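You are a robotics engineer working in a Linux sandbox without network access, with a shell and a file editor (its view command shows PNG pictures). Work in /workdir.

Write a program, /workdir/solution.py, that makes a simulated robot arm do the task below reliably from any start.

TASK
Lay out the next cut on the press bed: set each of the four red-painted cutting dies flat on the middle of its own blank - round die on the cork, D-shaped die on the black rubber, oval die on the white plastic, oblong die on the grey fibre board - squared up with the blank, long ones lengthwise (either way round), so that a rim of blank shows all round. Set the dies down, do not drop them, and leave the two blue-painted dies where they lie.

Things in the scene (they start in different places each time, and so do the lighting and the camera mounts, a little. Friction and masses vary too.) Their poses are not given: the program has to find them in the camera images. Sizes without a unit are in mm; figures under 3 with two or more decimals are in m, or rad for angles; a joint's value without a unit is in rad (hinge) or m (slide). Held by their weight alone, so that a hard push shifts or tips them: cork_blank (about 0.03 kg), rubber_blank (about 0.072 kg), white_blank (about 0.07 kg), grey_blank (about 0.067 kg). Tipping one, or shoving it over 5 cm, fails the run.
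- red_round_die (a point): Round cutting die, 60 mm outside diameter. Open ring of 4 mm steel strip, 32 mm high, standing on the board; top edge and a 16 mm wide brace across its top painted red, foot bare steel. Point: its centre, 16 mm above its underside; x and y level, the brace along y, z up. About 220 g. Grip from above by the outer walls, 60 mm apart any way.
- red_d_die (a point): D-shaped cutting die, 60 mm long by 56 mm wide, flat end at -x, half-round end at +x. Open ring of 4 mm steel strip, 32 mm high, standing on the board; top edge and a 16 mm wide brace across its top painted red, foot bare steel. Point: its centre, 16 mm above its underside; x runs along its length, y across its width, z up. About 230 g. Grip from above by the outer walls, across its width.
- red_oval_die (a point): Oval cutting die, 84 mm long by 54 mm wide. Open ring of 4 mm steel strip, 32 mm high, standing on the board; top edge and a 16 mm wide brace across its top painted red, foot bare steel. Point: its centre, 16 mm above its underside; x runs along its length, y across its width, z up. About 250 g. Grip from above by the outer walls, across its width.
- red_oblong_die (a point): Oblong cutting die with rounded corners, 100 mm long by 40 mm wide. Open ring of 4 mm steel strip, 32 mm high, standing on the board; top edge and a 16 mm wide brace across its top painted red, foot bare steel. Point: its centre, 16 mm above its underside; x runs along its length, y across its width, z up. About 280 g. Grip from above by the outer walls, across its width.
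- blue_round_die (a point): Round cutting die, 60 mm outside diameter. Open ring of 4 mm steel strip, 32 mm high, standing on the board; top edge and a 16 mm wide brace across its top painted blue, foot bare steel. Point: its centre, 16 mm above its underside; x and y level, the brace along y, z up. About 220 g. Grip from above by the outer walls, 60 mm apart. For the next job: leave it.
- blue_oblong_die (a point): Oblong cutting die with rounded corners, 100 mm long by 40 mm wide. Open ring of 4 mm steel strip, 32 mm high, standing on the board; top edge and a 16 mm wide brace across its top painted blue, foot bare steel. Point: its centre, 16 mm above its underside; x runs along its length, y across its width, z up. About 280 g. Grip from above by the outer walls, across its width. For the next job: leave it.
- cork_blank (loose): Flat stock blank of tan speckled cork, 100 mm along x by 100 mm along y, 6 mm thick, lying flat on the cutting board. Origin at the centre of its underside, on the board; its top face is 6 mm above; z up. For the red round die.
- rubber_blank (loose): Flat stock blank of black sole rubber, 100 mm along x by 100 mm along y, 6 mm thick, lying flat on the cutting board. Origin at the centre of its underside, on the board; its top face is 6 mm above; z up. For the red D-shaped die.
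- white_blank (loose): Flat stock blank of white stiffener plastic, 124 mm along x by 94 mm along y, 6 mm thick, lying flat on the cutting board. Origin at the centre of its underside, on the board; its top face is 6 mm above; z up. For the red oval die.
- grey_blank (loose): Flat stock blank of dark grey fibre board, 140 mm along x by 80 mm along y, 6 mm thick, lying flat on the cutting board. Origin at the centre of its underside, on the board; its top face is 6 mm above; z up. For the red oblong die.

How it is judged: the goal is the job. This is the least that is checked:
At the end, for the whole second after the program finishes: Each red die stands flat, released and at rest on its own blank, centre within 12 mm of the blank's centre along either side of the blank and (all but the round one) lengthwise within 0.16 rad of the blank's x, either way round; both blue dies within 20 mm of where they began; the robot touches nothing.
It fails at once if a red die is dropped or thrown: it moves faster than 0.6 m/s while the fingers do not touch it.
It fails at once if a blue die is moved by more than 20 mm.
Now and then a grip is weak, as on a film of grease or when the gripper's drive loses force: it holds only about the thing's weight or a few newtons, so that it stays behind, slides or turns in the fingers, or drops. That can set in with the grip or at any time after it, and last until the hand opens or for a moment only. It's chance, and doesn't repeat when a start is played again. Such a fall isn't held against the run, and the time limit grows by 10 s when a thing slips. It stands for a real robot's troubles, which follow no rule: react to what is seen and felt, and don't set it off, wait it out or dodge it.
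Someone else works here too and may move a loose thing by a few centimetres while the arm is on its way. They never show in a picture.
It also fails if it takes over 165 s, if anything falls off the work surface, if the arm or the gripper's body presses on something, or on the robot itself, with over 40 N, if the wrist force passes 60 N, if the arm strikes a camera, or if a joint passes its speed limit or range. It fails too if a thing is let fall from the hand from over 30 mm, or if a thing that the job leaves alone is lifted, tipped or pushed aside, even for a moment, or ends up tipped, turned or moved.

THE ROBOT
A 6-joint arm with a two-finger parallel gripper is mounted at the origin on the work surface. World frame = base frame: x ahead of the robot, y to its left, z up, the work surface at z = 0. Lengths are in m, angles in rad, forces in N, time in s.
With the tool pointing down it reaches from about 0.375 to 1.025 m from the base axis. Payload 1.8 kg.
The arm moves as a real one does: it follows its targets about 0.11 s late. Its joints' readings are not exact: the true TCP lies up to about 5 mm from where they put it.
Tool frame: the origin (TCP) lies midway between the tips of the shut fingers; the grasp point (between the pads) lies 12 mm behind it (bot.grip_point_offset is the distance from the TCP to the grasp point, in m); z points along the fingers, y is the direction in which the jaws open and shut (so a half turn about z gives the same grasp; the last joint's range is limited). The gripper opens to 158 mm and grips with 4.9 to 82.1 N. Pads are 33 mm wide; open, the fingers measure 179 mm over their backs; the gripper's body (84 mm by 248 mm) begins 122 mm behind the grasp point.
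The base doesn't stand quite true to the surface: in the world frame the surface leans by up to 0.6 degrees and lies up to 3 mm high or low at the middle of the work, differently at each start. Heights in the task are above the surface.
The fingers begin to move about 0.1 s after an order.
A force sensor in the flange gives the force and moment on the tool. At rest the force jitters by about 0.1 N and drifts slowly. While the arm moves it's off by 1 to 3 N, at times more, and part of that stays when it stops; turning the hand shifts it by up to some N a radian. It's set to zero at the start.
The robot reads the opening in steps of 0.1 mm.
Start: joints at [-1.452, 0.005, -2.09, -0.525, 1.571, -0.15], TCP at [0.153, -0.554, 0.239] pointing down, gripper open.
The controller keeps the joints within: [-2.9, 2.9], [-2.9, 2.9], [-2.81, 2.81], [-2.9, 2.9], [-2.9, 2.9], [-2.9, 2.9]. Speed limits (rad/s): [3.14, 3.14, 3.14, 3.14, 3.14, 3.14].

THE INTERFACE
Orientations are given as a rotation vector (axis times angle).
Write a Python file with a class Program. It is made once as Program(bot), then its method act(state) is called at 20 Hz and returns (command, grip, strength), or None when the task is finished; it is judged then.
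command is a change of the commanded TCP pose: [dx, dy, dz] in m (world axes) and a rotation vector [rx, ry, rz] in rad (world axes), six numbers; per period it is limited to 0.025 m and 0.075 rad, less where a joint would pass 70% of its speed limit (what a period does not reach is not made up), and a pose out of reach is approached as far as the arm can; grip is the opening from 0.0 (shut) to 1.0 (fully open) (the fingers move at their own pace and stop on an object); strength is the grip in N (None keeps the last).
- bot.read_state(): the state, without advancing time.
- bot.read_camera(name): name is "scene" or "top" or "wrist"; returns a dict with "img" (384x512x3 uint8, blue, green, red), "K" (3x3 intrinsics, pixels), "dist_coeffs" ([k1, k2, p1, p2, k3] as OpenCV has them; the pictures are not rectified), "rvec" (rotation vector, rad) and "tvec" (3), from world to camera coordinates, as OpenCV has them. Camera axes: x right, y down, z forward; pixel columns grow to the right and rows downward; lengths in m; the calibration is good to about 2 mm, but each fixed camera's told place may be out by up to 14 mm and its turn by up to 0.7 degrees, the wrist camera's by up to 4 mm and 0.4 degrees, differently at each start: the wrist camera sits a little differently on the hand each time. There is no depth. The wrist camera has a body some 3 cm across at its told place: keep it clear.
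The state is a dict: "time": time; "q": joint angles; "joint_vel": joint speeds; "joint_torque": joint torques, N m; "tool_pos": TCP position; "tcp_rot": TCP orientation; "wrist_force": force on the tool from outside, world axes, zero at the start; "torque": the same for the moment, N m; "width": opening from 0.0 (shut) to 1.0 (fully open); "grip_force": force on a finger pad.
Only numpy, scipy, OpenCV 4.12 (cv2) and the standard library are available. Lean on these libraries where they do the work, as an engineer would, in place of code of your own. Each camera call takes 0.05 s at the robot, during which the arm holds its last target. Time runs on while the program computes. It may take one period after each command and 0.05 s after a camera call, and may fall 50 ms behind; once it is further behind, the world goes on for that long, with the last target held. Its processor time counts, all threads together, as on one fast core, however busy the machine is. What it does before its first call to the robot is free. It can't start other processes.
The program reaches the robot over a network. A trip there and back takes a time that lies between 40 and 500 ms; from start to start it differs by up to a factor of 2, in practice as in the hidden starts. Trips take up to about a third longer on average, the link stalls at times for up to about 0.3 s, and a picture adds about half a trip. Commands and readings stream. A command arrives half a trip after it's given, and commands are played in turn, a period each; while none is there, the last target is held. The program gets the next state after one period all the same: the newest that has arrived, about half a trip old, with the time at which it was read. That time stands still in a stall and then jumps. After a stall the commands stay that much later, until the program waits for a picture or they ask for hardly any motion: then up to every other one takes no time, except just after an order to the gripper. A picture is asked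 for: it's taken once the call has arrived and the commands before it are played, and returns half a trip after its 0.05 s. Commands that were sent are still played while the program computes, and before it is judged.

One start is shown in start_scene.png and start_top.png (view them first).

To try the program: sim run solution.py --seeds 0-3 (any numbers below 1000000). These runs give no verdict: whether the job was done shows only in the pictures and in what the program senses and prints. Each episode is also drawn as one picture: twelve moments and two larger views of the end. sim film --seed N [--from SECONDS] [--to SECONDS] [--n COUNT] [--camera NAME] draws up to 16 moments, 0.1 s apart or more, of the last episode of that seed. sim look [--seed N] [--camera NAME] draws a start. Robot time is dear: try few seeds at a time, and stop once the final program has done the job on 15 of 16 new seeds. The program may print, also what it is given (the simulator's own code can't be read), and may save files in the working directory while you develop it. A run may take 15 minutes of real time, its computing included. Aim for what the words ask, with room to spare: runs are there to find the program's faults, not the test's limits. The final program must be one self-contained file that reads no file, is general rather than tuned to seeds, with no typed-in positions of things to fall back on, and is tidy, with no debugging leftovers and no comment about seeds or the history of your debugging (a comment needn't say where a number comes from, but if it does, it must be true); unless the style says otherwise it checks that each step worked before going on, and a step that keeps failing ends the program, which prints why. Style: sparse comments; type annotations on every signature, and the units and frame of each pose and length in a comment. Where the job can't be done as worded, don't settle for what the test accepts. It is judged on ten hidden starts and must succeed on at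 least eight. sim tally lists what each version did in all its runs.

View /workdir/start_scene.png

View /workdir/start_top.png

```bash
cd /workdir; ls -la; sim --help; sim run --help; sim look --help; sim film --help; nproc; python3 -V
```

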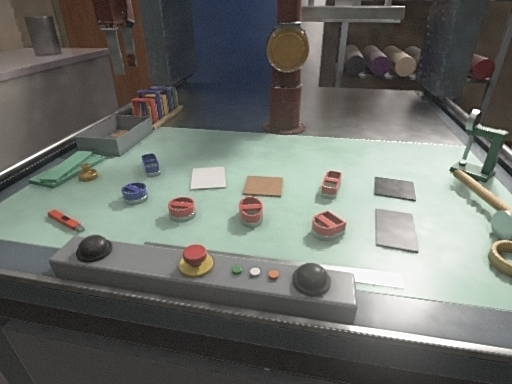

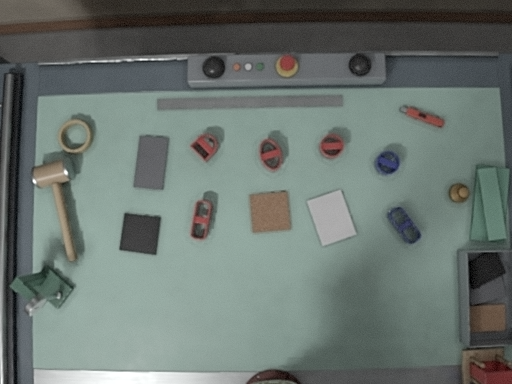

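```text
total 540
drwxr-xr-x  3 agent agent   4096 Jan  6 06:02 .
drwxr-xr-x 23 root  root    4096 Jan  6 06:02 ..
drwxr-xr-x  2 agent agent   4096 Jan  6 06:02 pics
-rw-r--r--  1 agent agent 274948 Jan  1  1970 start_scene.png
-rw-r--r--  1 agent agent 261886 Jan  1  1970 start_top.png
usage: sim [-h] {run,look,film,tally} ...

positional arguments:
  {run,look,film,tally}

options:
  -h, --help            show this help message and exit
usage: sim run [-h] [--seeds SEEDS] [--film] program

positional arguments:
  program

options:
  -h, --help     show this help message and exit
  --seeds SEEDS
  --film
usage: sim look [-h] [--seed SEED] [--camera CAMERA]

options:
  -h, --help       show this help message and exit
  --seed SEED
  --camera CAMERA
usage: sim film [-h] [--seed SEED] [--from START] [--to STOP] [--n N]
                [--camera CAMERA]

options:
  -h, --help       show this help message and exit
  --seed SEED
  --from START
  --to STOP
  --n N
  --camera CAMERA
4
Python 3.13.15
```

```bash
cd /workdir; for s in 1 2 3 4 5 6; do sim look --seed $s --camera top; done; sim look --seed 1 --camera wrist; sim look --seed 1 --camera scene; ls pics; python3 -c "import cv2,scipy,numpy;print(cv2.__version__,scipy.__version__,numpy.__version__)"; python3 -c "import matplotlib"
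```

```text
picture: /workdir/pics/look_1.png
picture: /workdir/pics/look_2.png
picture: /workdir/pics/look_3.png
picture: /workdir/pics/look_4.png
picture: /workdir/pics/look_5.png
picture: /workdir/pics/look_6.png
picture: /workdir/pics/look_7.png
picture: /workdir/pics/look_8.png
look_1.png
look_2.png
look_3.png
look_4.png
look_5.png
look_6.png
look_7.png
look_8.png
4.12.0 1.16.1 2.3.5
Traceback (most recent call last):
  File "<string>", line 1, in <module>
    import matplotlib
ModuleNotFoundError: No module named 'matplotlib'
```

```bash
cd /workdir; python3 -c "
import cv2,numpy as np
im=[cv2.imread(f'pics/look_{i}.png') for i in range(1,9)]
print([i.shape for i in im])
im=[cv2.resize(i,(640,480)) for i in im]
cv2.imwrite('m.png',np.vstack([np.hstack(im[i:i+3]) for i in (0,3)]+[np.hstack([im[6],im[7],im[7]*0])]))"
```

View /workdir/m.png

```text
[(384, 512, 3), (384, 512, 3), (384, 512, 3), (384, 512, 3), (384, 512, 3), (384, 512, 3), (384, 512, 3), (384, 512, 3)]
```

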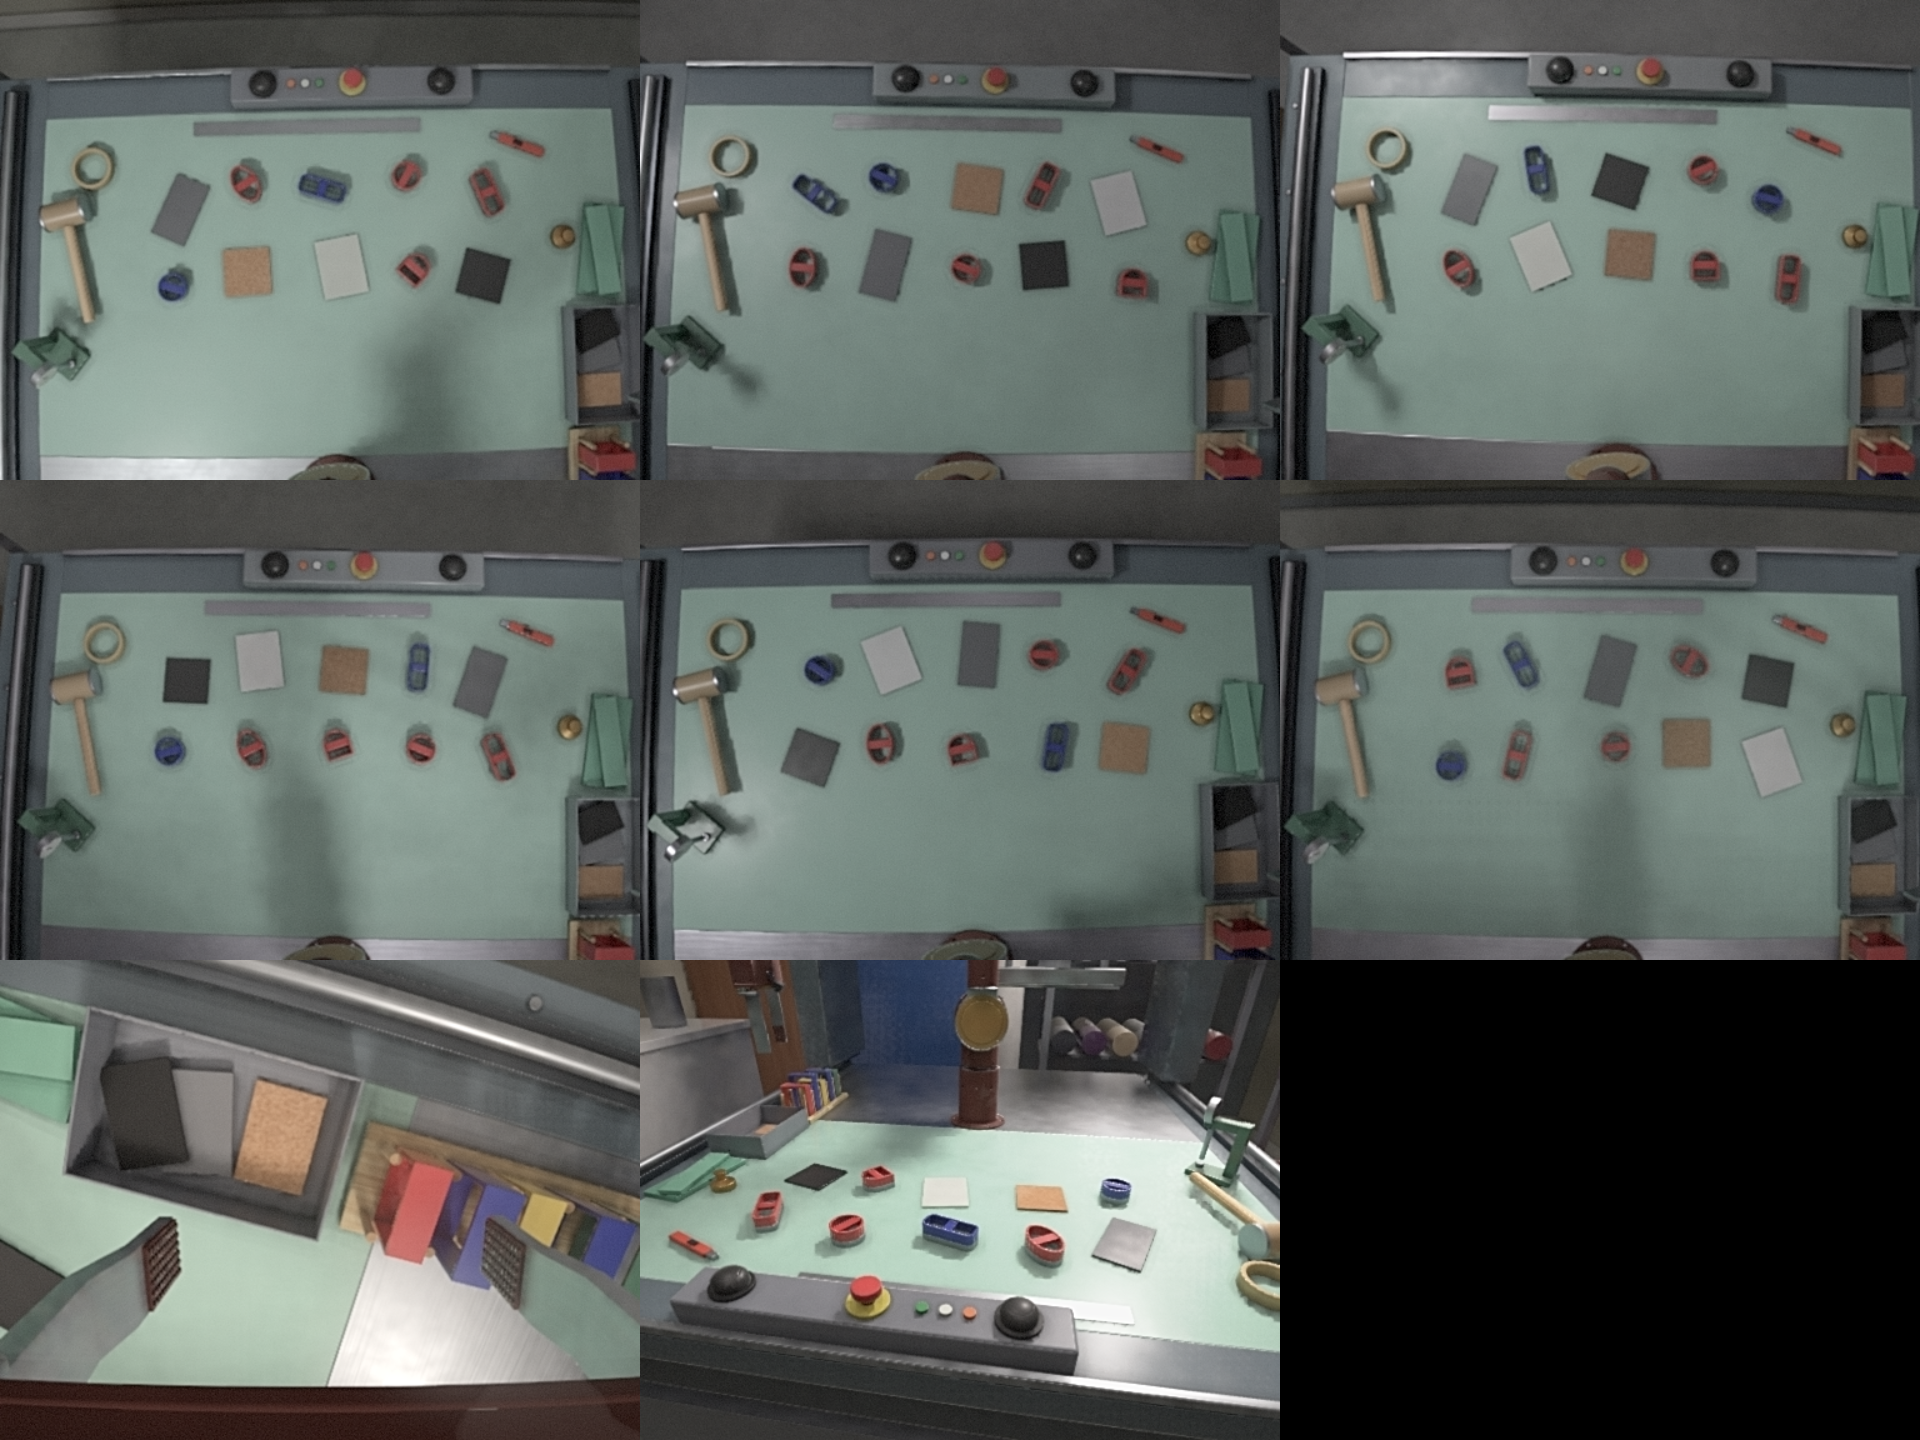

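```bash
cd /workdir; mkdir -p d; cat > probe.py <<'E'
import numpy as np, pickle, cv2, time
from scipy.spatial.transform import Rotation as R
np.set_printoptions(precision=4,suppress=True,linewidth=200)
class Program:
    def __init__(s,bot):
        s.bot=bot; s.g=s.run(); s.log=[]; s.pics=[]
        print(bot.grip_point_offset,[a for a in dir(bot) if a[0]!='_'])
    def act(s,st):
        s.st=st; s.log.append(st)
        try: return next(s.g)
        except StopIteration:
            pickle.dump((s.log,s.pics),open('d/probe.pkl','wb')); return None
    def snap(s,n):
        c=s.bot.read_camera(n); st=s.bot.read_state(); s.pics.append((n,c,st))
        Rc=R.from_rotvec(np.ravel(c['rvec'])).as_matrix(); p=-Rc.T@np.ravel(c['tvec'])
        print(n,st['time'],p,st['tool_pos'],st['q'],st['wrist_force'])
        if n=='wrist':
            T=R.from_rotvec(st['tcp_rot']).as_matrix(); print('  in tool',T.T@(p-st['tool_pos']),R.from_matrix(T.T@Rc.T).as_rotvec())
        if len(s.pics)<4: print(c['K'],c['dist_coeffs'],Rc,c.keys())
    def go(s,p,yaw,grip=1.0):
        Rt=R.from_euler('z',yaw)*R.from_euler('x',np.pi)
        d=np.array(p)-s.p; r=(Rt*s.R.inv()).as_rotvec()
        n=int(max(np.linalg.norm(d)/.012,np.linalg.norm(r)/.035,6))
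        u=np.linspace(0,1,n+1); u=np.diff(3*u**2-2*u**3)
        for k in u: yield np.r_[d*k,r*k],grip,None
        s.p=np.array(p); s.R=Rt
        for k in range(16): yield np.zeros(6),grip,None
        print('err',s.st['tool_pos']-s.p,(R.from_rotvec(s.st['tcp_rot'])*Rt.inv()).as_rotvec())
    def run(s):
        print(s.st)
        s.p=np.array(s.st['tool_pos']); s.R=R.from_rotvec(s.st['tcp_rot']); print(s.R.as_matrix())
        for n in('top','scene','wrist'): s.snap(n)
        y0=np.arctan2(s.R.as_matrix()[1,0],s.R.as_matrix()[0,0]); print('yaw',y0)
        best=min([0,np.pi],key=lambda a:abs((a-y0-1.3+np.pi)%(2*np.pi)-np.pi)); print(best)
        for p,y in [((.5,-.3,.25),0),((.55,0,.25),0),((.55,0,.15),0),((.55,.2,.15),0),((.7,.2,.15),0),((.7,.2,.08),0),((.7,0,.12),.8),((.7,-.2,.12),-.8)]:
            yield from s.go(p,y+best); s.snap('wrist')
        s.snap('top'); s.snap('scene')
E
sim run probe.py --seeds 1
```

```text
seed 1: ran (22.12 s)
  peaks (forces smoothed over 0.04 s; joint_speed as a share of its limit): {'wrist_N': 7.17, 'joint_speed': 0.47}
  printed:
    0.0115 ['MotionError', 'grip_point_offset', 'read_camera', 'read_state']
    {'time': 0.0, 'q': array([-1.4525,  0.0101, -2.0994, -0.5192,  1.5708, -0.1505]), 'joint_vel': array([-0.0051,  0.0164, -0.0294,  0.0221, -0.0039,  0.0016]), 'joint_torque': array([  0.2266, -24.6827,  24.0496,  -5.3243,   0.0305,   0.0178]), 'tool_pos': array([ 0.1519, -0.5475,  0.2296]), 'tcp_rot': array([-2.4878,  1.8952,  0.0212]), 'wrist_force': array([0., 0., 0.]), 'torque': array([0.0122, 0.0081, 0.0046]), 'grip_force': 0.0, 'width': 1.0002533569799847}
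    [[ 0.2655 -0.9641 -0.0023]
     [-0.9639 -0.2655  0.0194]
     [-0.0193 -0.0029 -0.9998]]
    top 0.3 [0.4388 0.008  1.198 ] [ 0.1517 -0.5467  0.2286] [-1.4526  0.0107 -2.1005 -0.5184  1.5708 -0.1505] [-0.1328  1.4054 -1.6943]
    [[451.1063   0.     266.3842]
     [  0.     451.1063 180.5766]
     [  0.       0.       1.    ]] [-0.1034  0.      0.      0.      0.    ] [[-0.0199 -0.9998 -0.0074]
     [-0.9952  0.0205 -0.0953]
     [ 0.0954  0.0054 -0.9954]] dict_keys(['img', 'K', 'dist_coeffs', 'rvec', 'tvec'])
    scene 0.65 [1.2385 0.113  0.4153] [ 0.1517 -0.5466  0.2285] [-1.4526  0.0107 -2.1006 -0.5183  1.5707 -0.1505] [ 0.3478  1.2101 -2.117 ]
    [[328.9225   0.     252.2653]
     [  0.     328.9225 188.3809]
     [  0.       0.       1.    ]] [-0.0218  0.      0.      0.      0.    ] [[-0.1517  0.9884  0.0121]
     [ 0.4816  0.0846 -0.8723]
     [-0.8632 -0.1265 -0.4888]] dict_keys(['img', 'K', 'dist_coeffs', 'rvec', 'tvec'])
    wrist 1.1667 [ 0.1833 -0.6252  0.4551] [ 0.1518 -0.5471  0.2291] [-1.4526  0.0104 -2.1    -0.5188  1.5707 -0.1505] [ 0.1686  0.9889 -0.9018]
      in tool [ 0.079  -0.0103 -0.2277] [-0.1819 -0.1816  1.5632]
    [[368.9968   0.     253.029 ]
     [  0.     368.9968 186.7606]
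     [  0.       0.       1.    ]] [-0.0804  0.      0.      0.      0.    ] [[-0.9641 -0.2655 -0.0029]
     [-0.2578  0.9334  0.2495]
     [-0.0636  0.2412 -0.9684]] dict_keys(['img', 'K', 'dist_coeffs', 'rvec', 'tvec'])
    yaw -1.301975792969187
    0
    err [ 0.0007 -0.0069  0.0088] [-0.0031 -0.0193 -0.0002]
    wrist 4.2833 [ 0.5752 -0.296   0.4878] [ 0.5007 -0.307   0.2588] [-0.7027  0.0003 -2.0498 -0.4959  1.5809 -0.7023] [ 1.1432  7.1111 -1.9901]
      in tool [ 0.0789 -0.0103 -0.2275] [-0.1821 -0.1818  1.5631]
    err [ 0.0003 -0.0064  0.0085] [-0.0024 -0.0178  0.0007]
    wrist 6.8083 [0.6252 0.0045 0.4874] [ 0.5504 -0.0064  0.2585] [-0.1692 -0.0836 -2.131  -0.4946  1.5713 -0.1698] [ 1.0966  6.7871 -1.2095]
      in tool [ 0.0789 -0.0103 -0.2275] [-0.1821 -0.1819  1.5632]
    err [ 0.0017 -0.0068  0.0091] [-0.0033 -0.0201  0.0005]
    wrist 8.4333 [0.6256 0.0044 0.3874] [ 0.5509 -0.0066  0.1583] [-0.1693  0.0774 -2.2641 -0.7896  1.5709 -0.1698] [ 1.659   6.5669 -0.8898]
      in tool [ 0.079  -0.0103 -0.2277] [-0.182  -0.1817  1.5632]
    err [ 0.0009 -0.0076  0.009 ] [-0.0029 -0.0198 -0.0013]
    wrist 10.5583 [0.6253 0.2041 0.3878] [0.5508 0.1932 0.1589] [ 0.1926  0.1439 -2.1847 -0.7762  1.5642  0.1925] [ 1.7299  5.9547 -1.0374]
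      in tool [ 0.079  -0.0102 -0.2275] [-0.1821 -0.1819  1.5634]
    err [-0.0002 -0.0064  0.0064] [-0.0045 -0.016   0.0009]
    wrist 12.4167 [0.7755 0.2041 0.3868] [0.7008 0.193  0.1585] [ 0.1523  0.4124 -1.8139 -0.6738  1.5648  0.1525] [ 1.1648  5.9687 -0.5102]
      in tool [ 0.079  -0.0104 -0.2268] [-0.183  -0.1822  1.5631]
    err [ 0.0024 -0.0066  0.0116] [-0.0024 -0.0228 -0.0001]
    wrist 13.95 [0.7756 0.204  0.3184] [0.701 0.193 0.089] [ 0.1523  0.5193 -1.8596 -0.8269  1.5649  0.1525] [ 1.4619  6.6154 -1.6829]
      in tool [ 0.0791 -0.0103 -0.228 ] [-0.1816 -0.1814  1.5632]
    err [ 0.0005 -0.0064  0.0081] [ 0.0119 -0.0152  0.0006]
    wrist 16.3417 [0.7448 0.0546 0.3578] [ 0.7008 -0.0065  0.1288] [-0.1387  0.4101 -1.9066 -0.7597  1.5846 -0.9391] [-1.7823  8.5752 -1.2169]
      in tool [ 0.0789 -0.0103 -0.2275] [-0.1822 -0.1818  1.5632]
    err [ 0.0006 -0.0069  0.0088] [-0.0156 -0.0112 -0.0003]
    wrist 19.8083 [ 0.7607 -0.2528  0.3582] [ 0.701  -0.207   0.1291] [-0.4012  0.4629 -1.8232 -0.7323  1.5608  0.399 ] [ 1.1559  1.9121 -1.1138]
      in tool [ 0.0789 -0.0103 -0.2277] [-0.1819 -0.1818  1.5631]
    top 20.225 [0.4388 0.008  1.198 ] [ 0.7009 -0.2071  0.1291] [-0.4012  0.4628 -1.8232 -0.7322  1.5603  0.399 ] [ 1.2273  2.5222 -1.0406]
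    scene 20.7 [1.2385 0.113  0.4153] [ 0.701  -0.2071  0.1291] [-0.4011  0.4628 -1.8231 -0.7322  1.5604  0.3989] [ 1.4901  2.1992 -0.9315]
seed 1 drawn, picture: /workdir/pics/film_1_1.png
1 run
```

```bash
cd /workdir; python3 -c "
import cv2,numpy as np,pickle
np.set_printoptions(precision=4,suppress=True,linewidth=200)
log,p=pickle.load(open('d/probe.pkl','rb'))
im=[c['img'] for n,c,s in p[3:]]
im=im+[p[0][1]['img']]*(12-len(im))
cv2.imwrite('m.png',np.vstack([np.hstack(im[i:i+4]) for i in (0,4,8)]))
for s in log[:130]: print(round(s['time'],3),s['tool_pos'],s['tcp_rot'],s['wrist_force'])
"
```

View /workdir/m.png

```text
0.0 [ 0.1519 -0.5475  0.2296] [-2.4878  1.8952  0.0212] [0. 0. 0.]
1.217 [ 0.1518 -0.5468  0.2287] [-2.4866  1.8944  0.0236] [ 0.1665  0.9485 -0.9377]
1.275 [ 0.1518 -0.5469  0.2288] [-2.4868  1.8945  0.0233] [ 0.1473  1.0573 -0.7269]
1.317 [ 0.1518 -0.5471  0.229 ] [-2.487   1.8947  0.0229] [-0.0182  0.8264 -0.0289]
1.333 [ 0.1518 -0.5471  0.2291] [-2.4871  1.8947  0.0227] [ 0.0652  0.8685 -0.0194]
1.383 [ 0.1518 -0.547   0.2289] [-2.4868  1.8946  0.0231] [ 0.1814  1.0499 -0.3054]
1.467 [ 0.1518 -0.5469  0.2288] [-2.4867  1.8946  0.0233] [ 0.1436  0.9629 -0.8332]
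1.525 [ 0.1518 -0.5471  0.2291] [-2.487   1.8948  0.0227] [ 0.2786  0.505  -0.3423]
1.575 [ 0.1518 -0.547   0.2289] [-2.4877  1.8938  0.0233] [-0.1021  0.5859 -1.1474]
1.608 [ 0.152  -0.5467  0.2289] [-2.4915  1.8894  0.0244] [-1.512   0.5389 -2.5155]
1.658 [ 0.1544 -0.5459  0.2302] [-2.502   1.8779  0.0221] [-1.5986  1.0936 -3.7798]
1.725 [ 0.1609 -0.5449  0.2346] [-2.5271  1.8536  0.0123] [-0.7758 -0.0128 -0.8843]
1.767 [ 0.1655 -0.5433  0.237 ] [-2.545   1.8351  0.0069] [-0.9224  0.5763 -0.5664]
1.817 [ 0.1717 -0.5396  0.2384] [-2.5683  1.8064  0.0042] [-1.1093  0.1326 -0.1054]
1.875 [ 0.1808 -0.5332  0.2391] [-2.5986  1.7636  0.003 ] [-0.195   1.3788 -0.412 ]
1.925 [ 0.1901 -0.527   0.2398] [-2.6274  1.7208  0.    ] [ 1.0793  1.4276 -0.9508]
1.958 [ 0.1965 -0.5227  0.2405] [ 2.6482 -1.69    0.0015] [-0.1237  1.1199 -1.4504]
2.008 [ 0.2067 -0.516   0.2415] [ 2.6783 -1.639   0.004 ] [ 0.1177  0.9578 -1.9995]
2.058 [ 0.2179 -0.5087  0.2426] [ 2.7104 -1.5834  0.007 ] [-0.8655  1.2078 -1.607 ]
2.108 [ 0.2297 -0.5008  0.2436] [ 2.743  -1.5238  0.0098] [ 0.2995  1.7975 -1.0794]
2.142 [ 0.2378 -0.4954  0.2443] [ 2.7648 -1.482   0.0118] [ 0.3657  3.2396 -1.7817]
2.192 [ 0.2506 -0.487   0.2454] [ 2.7976 -1.4162  0.0149] [ 2.1568  3.1784 -1.8421]
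2.275 [ 0.2726 -0.4714  0.2469] [ 2.8528 -1.3005  0.0175] [ 1.9778  2.5602 -0.0728]
2.325 [ 0.2862 -0.4617  0.2476] [ 2.885  -1.2277  0.0186] [ 1.5149  2.5557 -0.9612]
2.375 [ 0.3001 -0.4518  0.2485] [ 2.9156 -1.1528  0.0198] [ 1.3854  3.7218 -0.3498]
2.4 [ 0.3071 -0.4468  0.2489] [ 2.9303 -1.1147  0.0206] [ 1.4892  2.2418 -0.1783]
2.45 [ 0.3212 -0.4368  0.2497] [ 2.9584 -1.0373  0.0223] [ 1.6258  1.8421 -0.6555]
2.5 [ 0.335  -0.4262  0.2498] [ 2.9852 -0.9594  0.0224] [ 2.1543  3.5472 -0.6354]
2.575 [ 0.3546 -0.4089  0.2489] [ 3.0234 -0.8424  0.0193] [ 1.2914  5.6969 -3.1677]
2.625 [ 0.3681 -0.3985  0.2503] [ 3.0436 -0.7637  0.0215] [ 1.0181  5.6586 -0.8306]
2.675 [ 0.3822 -0.3896  0.2527] [ 3.0596 -0.6857  0.0271] [2.9995 4.5443 0.2755]
2.733 [ 0.3968 -0.3795  0.2543] [ 3.0763 -0.6065  0.0324] [ 2.7407  5.5466 -0.116 ]
2.783 [ 0.4068 -0.3724  0.2548] [ 3.0862 -0.5424  0.0299] [0.3571 4.3723 0.1943]
2.817 [ 0.4146 -0.3667  0.255 ] [ 3.0946 -0.4974  0.0304] [ 0.5894  3.622  -0.5682]
2.833 [ 0.4186 -0.3636  0.2552] [ 3.0987 -0.4743  0.0307] [ 1.6504  5.0801 -1.0689]
2.883 [ 0.4303 -0.3549  0.2558] [ 3.1088 -0.4065  0.0319] [ 0.9826  6.0778 -1.026 ]
2.908 [ 0.4359 -0.3511  0.2561] [ 3.1127 -0.3742  0.0324] [ 1.8225  5.0725 -1.3233]
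2.958 [ 0.4465 -0.3437  0.2569] [ 3.1189 -0.3121  0.033 ] [ 0.8824  4.7731 -0.9383]
3.075 [ 0.4687 -0.3277  0.2581] [ 3.1296 -0.1828  0.035 ] [ 1.5867  5.6191 -1.5902]
3.125 [ 0.4766 -0.322   0.2585] [ 3.132  -0.1364  0.0354] [ 2.0793  6.0264 -0.758 ]
3.183 [ 0.4845 -0.3162  0.2588] [ 3.134  -0.0899  0.0357] [ 1.6332  6.7706 -1.4433]
3.233 [ 0.4902 -0.3123  0.2591] [ 3.1354 -0.0573  0.0352] [ 2.7296  6.8214 -2.2083]
3.267 [ 0.4933 -0.3104  0.2592] [ 3.1359 -0.04    0.0348] [ 1.6554  6.7544 -1.1113]
3.317 [ 0.4969 -0.3082  0.2592] [ 3.1366 -0.0202  0.0338] [ 1.7387  7.0225 -1.0411]
3.375 [ 0.4993 -0.3068  0.2591] [ 3.1372 -0.0069  0.033 ] [ 1.9663  7.1371 -1.1619]
3.425 [ 0.5    -0.3066  0.259 ] [ 3.1373 -0.0025  0.0317] [ 1.7379  7.0636 -1.0106]
3.475 [ 0.5002 -0.3067  0.2589] [ 3.1376 -0.0012  0.0308] [ 1.743   6.3926 -0.8654]
3.525 [ 0.5003 -0.3068  0.2588] [ 3.1377 -0.0008  0.0304] [ 1.6899  6.5548 -1.1283]
3.575 [ 0.5003 -0.3068  0.2588] [ 3.1379 -0.0005  0.0302] [ 2.0362  6.6531 -1.2334]
3.633 [ 0.5004 -0.307   0.2588] [ 3.1378 -0.0005  0.0302] [ 1.9997  6.7254 -1.4607]
3.683 [ 0.5005 -0.307   0.2589] [ 3.1379 -0.0005  0.0301] [ 1.8126  6.6883 -1.4977]
3.717 [ 0.5005 -0.307   0.2589] [ 3.1379 -0.0005  0.0301] [ 1.4733  6.5863 -1.5611]
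3.767 [ 0.5006 -0.3069  0.2588] [ 3.1382 -0.0005  0.0303] [ 1.3128  7.2165 -2.1135]
3.825 [ 0.5007 -0.3069  0.2588] [ 3.1383 -0.0003  0.0303] [ 1.4694  7.0574 -2.0752]
4.325 [ 0.5007 -0.307   0.2589] [ 3.1384 -0.0004  0.0302] [ 1.1107  7.0225 -1.8247]
4.375 [ 0.5007 -0.307   0.2589] [ 3.1384 -0.0004  0.0302] [ 1.2286  7.1882 -1.7754]
4.433 [ 0.5007 -0.307   0.2589] [ 3.1384 -0.0004  0.0302] [ 1.1517  7.0489 -1.7264]
4.483 [ 0.5007 -0.307   0.2589] [ 3.1384 -0.0005  0.0302] [ 1.0567  7.0356 -1.7292]
4.517 [ 0.5007 -0.307   0.2588] [ 3.1385 -0.0004  0.0301] [ 1.249   6.9863 -1.864 ]
4.567 [ 0.5007 -0.307   0.2589] [ 3.1384 -0.0005  0.0302] [ 1.0685  7.1059 -1.9173]
4.617 [ 0.5008 -0.3068  0.2589] [3.138  0.0004 0.0297] [ 0.4909  5.8867 -1.5633]
4.667 [ 0.5015 -0.3057  0.2588] [3.1378 0.0032 0.0293] [ 0.6861  5.2614 -1.6377]
4.717 [ 0.5032 -0.3025  0.2589] [3.138  0.0007 0.0298] [ 1.9016  4.5512 -1.1718]
4.783 [ 0.5048 -0.2942  0.2589] [ 3.1379 -0.0011  0.0294] [ 1.1315  3.6944 -1.7537]
4.833 [ 0.5063 -0.2844  0.2586] [ 3.1389 -0.0008  0.0295] [ 1.5928  4.8951 -0.6747]
4.883 [ 0.508  -0.2729  0.2584] [3.1399 0.0011 0.0297] [ 1.1041  5.894  -1.3732]
4.933 [ 0.5099 -0.2614  0.2586] [3.1393 0.0009 0.0299] [ 0.924   5.0232 -1.2158]
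4.975 [ 0.5118 -0.2508  0.2589] [3.1391 0.001  0.0306] [ 0.5904  4.9014 -0.4576]
5.025 [ 0.5144 -0.2372  0.2592] [3.1404 0.0036 0.0332] [ 1.7053  6.8543 -1.4938]
5.075 [ 0.5164 -0.2246  0.2593] [3.1385 0.0004 0.032 ] [ 0.0507  3.6109 -1.1745]
5.133 [ 0.5199 -0.2053  0.2594] [3.1402 0.0014 0.034 ] [ 2.3065  6.0088 -1.0173]
5.183 [ 0.5228 -0.1888  0.2595] [-3.1393 -0.0076 -0.0363] [ 2.4172 10.5397 -0.2006]
5.217 [ 0.5236 -0.1817  0.2596] [3.1399 0.0034 0.0334] [ 0.7379  5.1624 -1.2418]
5.267 [ 0.5259 -0.1674  0.2595] [ 3.1385 -0.0006  0.0323] [ 0.8894  2.6685 -2.1788]
5.317 [ 0.5295 -0.148   0.2595] [-3.1405 -0.0031 -0.0352] [ 1.3566  7.6692 -0.4698]
5.367 [ 0.5324 -0.1307  0.2598] [-3.1411 -0.0033 -0.0356] [ 0.9734  6.5584 -0.6784]
5.425 [ 0.5357 -0.1109  0.2599] [3.1413 0.0031 0.0356] [ 1.0148  5.3964 -2.1964]
5.467 [ 0.5381 -0.0961  0.2599] [-3.1401 -0.0043 -0.036 ] [ 1.3609  7.0754 -1.2479]
5.517 [ 0.5407 -0.0798  0.2599] [-3.1399 -0.005  -0.0357] [ 2.0037  7.1921 -0.1845]
5.583 [ 0.5432 -0.0598  0.2598] [-3.1401 -0.0052 -0.0349] [ 1.7957  6.7313 -1.5049]
5.633 [ 0.5445 -0.0457  0.2598] [-3.1393 -0.0064 -0.0348] [ 2.464   7.9275 -0.9378]
5.675 [ 0.5454 -0.0354  0.2598] [-3.1392 -0.0069 -0.035 ] [ 1.9175  8.3173 -0.6052]
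5.733 [ 0.5463 -0.0231  0.2592] [-3.1389 -0.0077 -0.0326] [ 1.0115  8.5688 -0.6475]
5.783 [ 0.5471 -0.0148  0.2587] [-3.1385 -0.008  -0.0309] [ 1.6524  7.5379 -2.0951]
5.833 [ 0.548  -0.0092  0.2588] [-3.1394 -0.008  -0.0306] [ 1.6335  8.2602 -1.1221]
5.883 [ 0.549  -0.0063  0.259 ] [-3.1405 -0.0072 -0.0308] [ 1.2455  8.2073 -1.2549]
5.917 [ 0.5493 -0.0058  0.2591] [3.1413 0.0061 0.0305] [ 1.0639  7.4749 -1.0066]
5.967 [ 0.5496 -0.0058  0.259 ] [3.1401 0.004  0.0298] [ 0.4582  6.8693 -1.0252]
6.033 [ 0.5498 -0.0062  0.2587] [3.1394 0.002  0.0288] [ 0.9108  5.7536 -0.751 ]
6.075 [ 0.5499 -0.0062  0.2586] [3.1394 0.0016 0.0285] [ 1.3126  6.158  -0.7545]
6.1 [ 0.55   -0.0062  0.2586] [3.1394 0.0015 0.0284] [ 1.168   6.5782 -0.8913]
6.15 [ 0.5501 -0.0062  0.2586] [3.1393 0.0013 0.0283] [ 1.0107  6.5014 -1.1494]
6.225 [ 0.5502 -0.0063  0.2585] [3.1391 0.0011 0.028 ] [ 0.9692  6.5432 -1.1715]
6.275 [ 0.5502 -0.0063  0.2585] [3.1391 0.0011 0.0279] [ 0.62    6.4804 -0.9878]
6.325 [ 0.5503 -0.0064  0.2585] [3.139  0.001  0.0279] [ 0.7216  6.5584 -1.2868]
6.858 [ 0.5503 -0.0064  0.2585] [3.139  0.0008 0.0279] [ 1.0061  6.9145 -1.1502]
6.917 [ 0.5504 -0.0064  0.2586] [3.1389 0.0008 0.028 ] [ 0.8001  6.7164 -1.2815]
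6.958 [ 0.5503 -0.0064  0.2585] [3.1389 0.0007 0.0279] [ 1.0119  6.933  -1.0904]
7.008 [ 0.5503 -0.0065  0.2585] [3.1385 0.0008 0.0278] [ 1.413   6.2535 -0.9827]
7.05 [ 0.5504 -0.0065  0.2586] [3.1385 0.0009 0.0279] [ 1.5729  6.2233 -1.3282]
7.1 [ 0.5503 -0.0065  0.2585] [3.1386 0.0008 0.0278] [ 1.3247  6.3521 -1.2237]
7.15 [ 0.551  -0.0066  0.2587] [3.1381 0.001  0.0307] [ 0.3553  6.8003 -1.2309]
7.2 [ 0.5539 -0.0069  0.2589] [3.1371 0.0013 0.042 ] [0.4998 6.3601 0.6055]
7.233 [ 0.5566 -0.0075  0.2578] [3.1353 0.0012 0.054 ] [1.8159 5.8925 3.2288]
7.283 [ 0.5592 -0.0079  0.2498] [3.1339 0.0013 0.0649] [1.908  5.1157 4.4257]
7.375 [ 0.557  -0.0077  0.2171] [3.1356 0.0008 0.0513] [ 0.7807  5.595  -0.4525]
7.425 [ 0.5548 -0.0073  0.197 ] [3.1371 0.0008 0.0401] [ 1.2231  6.0769 -2.5901]
7.475 [ 0.553  -0.007   0.1796] [3.1383 0.0006 0.0308] [ 1.7402  6.3982 -2.4173]
7.517 [ 0.5514 -0.007   0.1685] [3.139  0.0002 0.0236] [ 0.8858  6.131  -4.1098]
7.567 [ 0.5502 -0.0067  0.1606] [3.1396 0.0003 0.0179] [ 0.3402  6.2433 -5.2816]
7.575 [ 0.5502 -0.0067  0.16  ] [3.1397 0.0002 0.0179] [ 0.5629  6.1567 -4.7988]
7.6 [ 0.5505 -0.0066  0.1589] [3.1396 0.0006 0.0195] [ 0.9353  6.8777 -4.6716]
7.65 [ 0.5525 -0.0069  0.1599] [3.1385 0.0008 0.0292] [ 1.3809  5.6424 -1.7438]
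7.75 [ 0.5548 -0.0072  0.1618] [3.1373 0.0009 0.0403] [2.3614 5.786  0.7348]
7.8 [ 0.5535 -0.0071  0.1606] [3.1375 0.0006 0.036 ] [ 1.0589  6.0551 -0.738 ]
7.867 [ 0.5525 -0.0068  0.1597] [3.1381 0.001  0.0335] [ 1.4341  6.4576 -1.3813]
7.917 [ 0.5522 -0.0068  0.1595] [3.138  0.001  0.0329] [ 1.1292  5.9241 -1.1091]
7.95 [ 0.552  -0.0069  0.1593] [3.1379 0.0007 0.0324] [ 2.0845  5.5157 -0.783 ]
8.0 [ 0.5517 -0.0068  0.1591] [3.1381 0.0008 0.0315] [ 2.0356  6.101  -0.5555]
8.483 [ 0.5509 -0.0066  0.1583] [3.1384 0.0008 0.0294] [ 1.6337  6.3582 -0.7663]
8.533 [ 0.5508 -0.0066  0.1583] [3.1384 0.0009 0.0293] [ 1.3836  6.2907 -0.4876]
8.592 [ 0.5508 -0.0066  0.1583] [3.1384 0.0008 0.0292] [ 1.5871  6.3982 -0.7689]
8.642 [ 0.5508 -0.0066  0.1586] [3.1383 0.0008 0.0299] [ 0.9756  6.3301 -0.6888]
8.692 [ 0.551  -0.0066  0.1588] [3.1383 0.0009 0.0308] [ 1.3219  6.2159 -0.7629]
8.75 [ 0.5509 -0.0067  0.1589] [3.1381 0.0008 0.0308] [ 1.4706  6.2278 -0.744 ]
8.8 [ 0.5509 -0.0066  0.1589] [ 3.1383 -0.0024  0.0309] [ 1.1497  6.4657 -1.1229]
8.842 [ 0.5509 -0.0064  0.159 ] [ 3.1365 -0.0076  0.0307] [ 1.4176  3.3036 -0.3603]
8.892 [ 0.5511 -0.0027  0.159 ] [ 3.1373 -0.01    0.0311] [ 1.2884  3.9246 -1.2219]
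8.942 [0.551  0.0042 0.1589] [ 3.1371 -0.012   0.0308] [ 0.8448  3.5134 -1.9581]
8.992 [0.5508 0.015  0.1589] [ 3.1379 -0.0122  0.031 ] [ 1.8293  3.9074 -1.5421]
```

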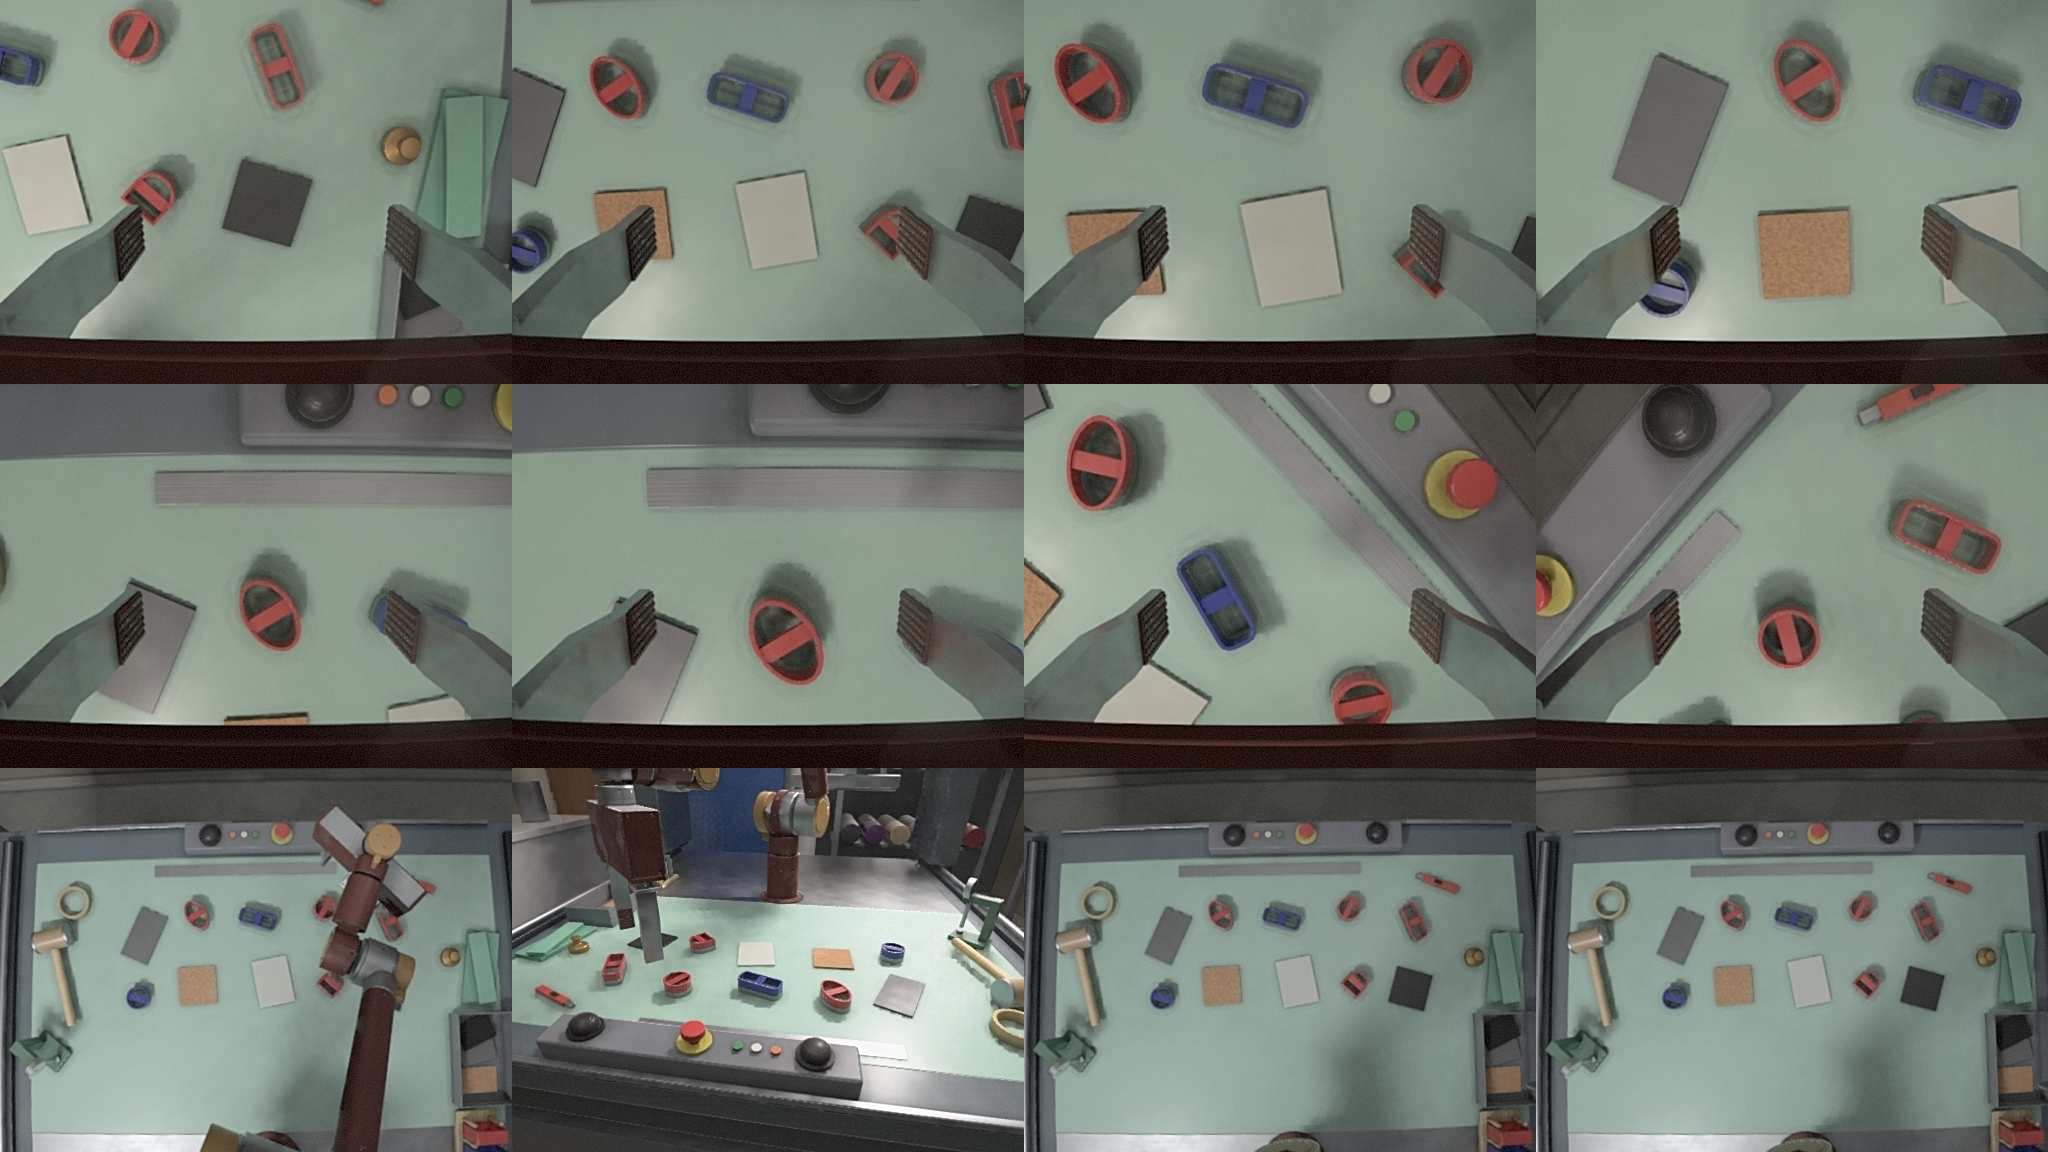

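```bash
cd /workdir; python3 -c "
import cv2,numpy as np,pickle
log,p=pickle.load(open('d/probe.pkl','rb'))
def crop(i,x,y,r=75):
    im=cv2.copyMakeBorder(p[i][1]['img'],r,r,r,r,0)[y:y+2*r,x:x+2*r]
    f=im.astype(np.float32)+4; a=(f[...,2]-f[...,1])/(f[...,2]+f[...,1])
    a=cv2.cvtColor(np.clip((a+.2)*400,0,255).astype(np.uint8),cv2.COLOR_GRAY2BGR)
    return np.vstack([cv2.resize(k,(400,400),interpolation=cv2.INTER_NEAREST) for k in (im,a)])
r1=np.hstack([crop(8,275,258,55),crop(10,328,152,65),crop(3,150,197,40),crop(10,252,252,45),crop(9,75,80,60)])
r2=np.hstack([crop(3,268,202,60),crop(6,135,130,85),crop(5,268,247),crop(0,330,215,30),crop(0,325,140,30)])
cv2.imwrite('m.png',np.vstack([r1,r2]))
"
```

View /workdir/m.png

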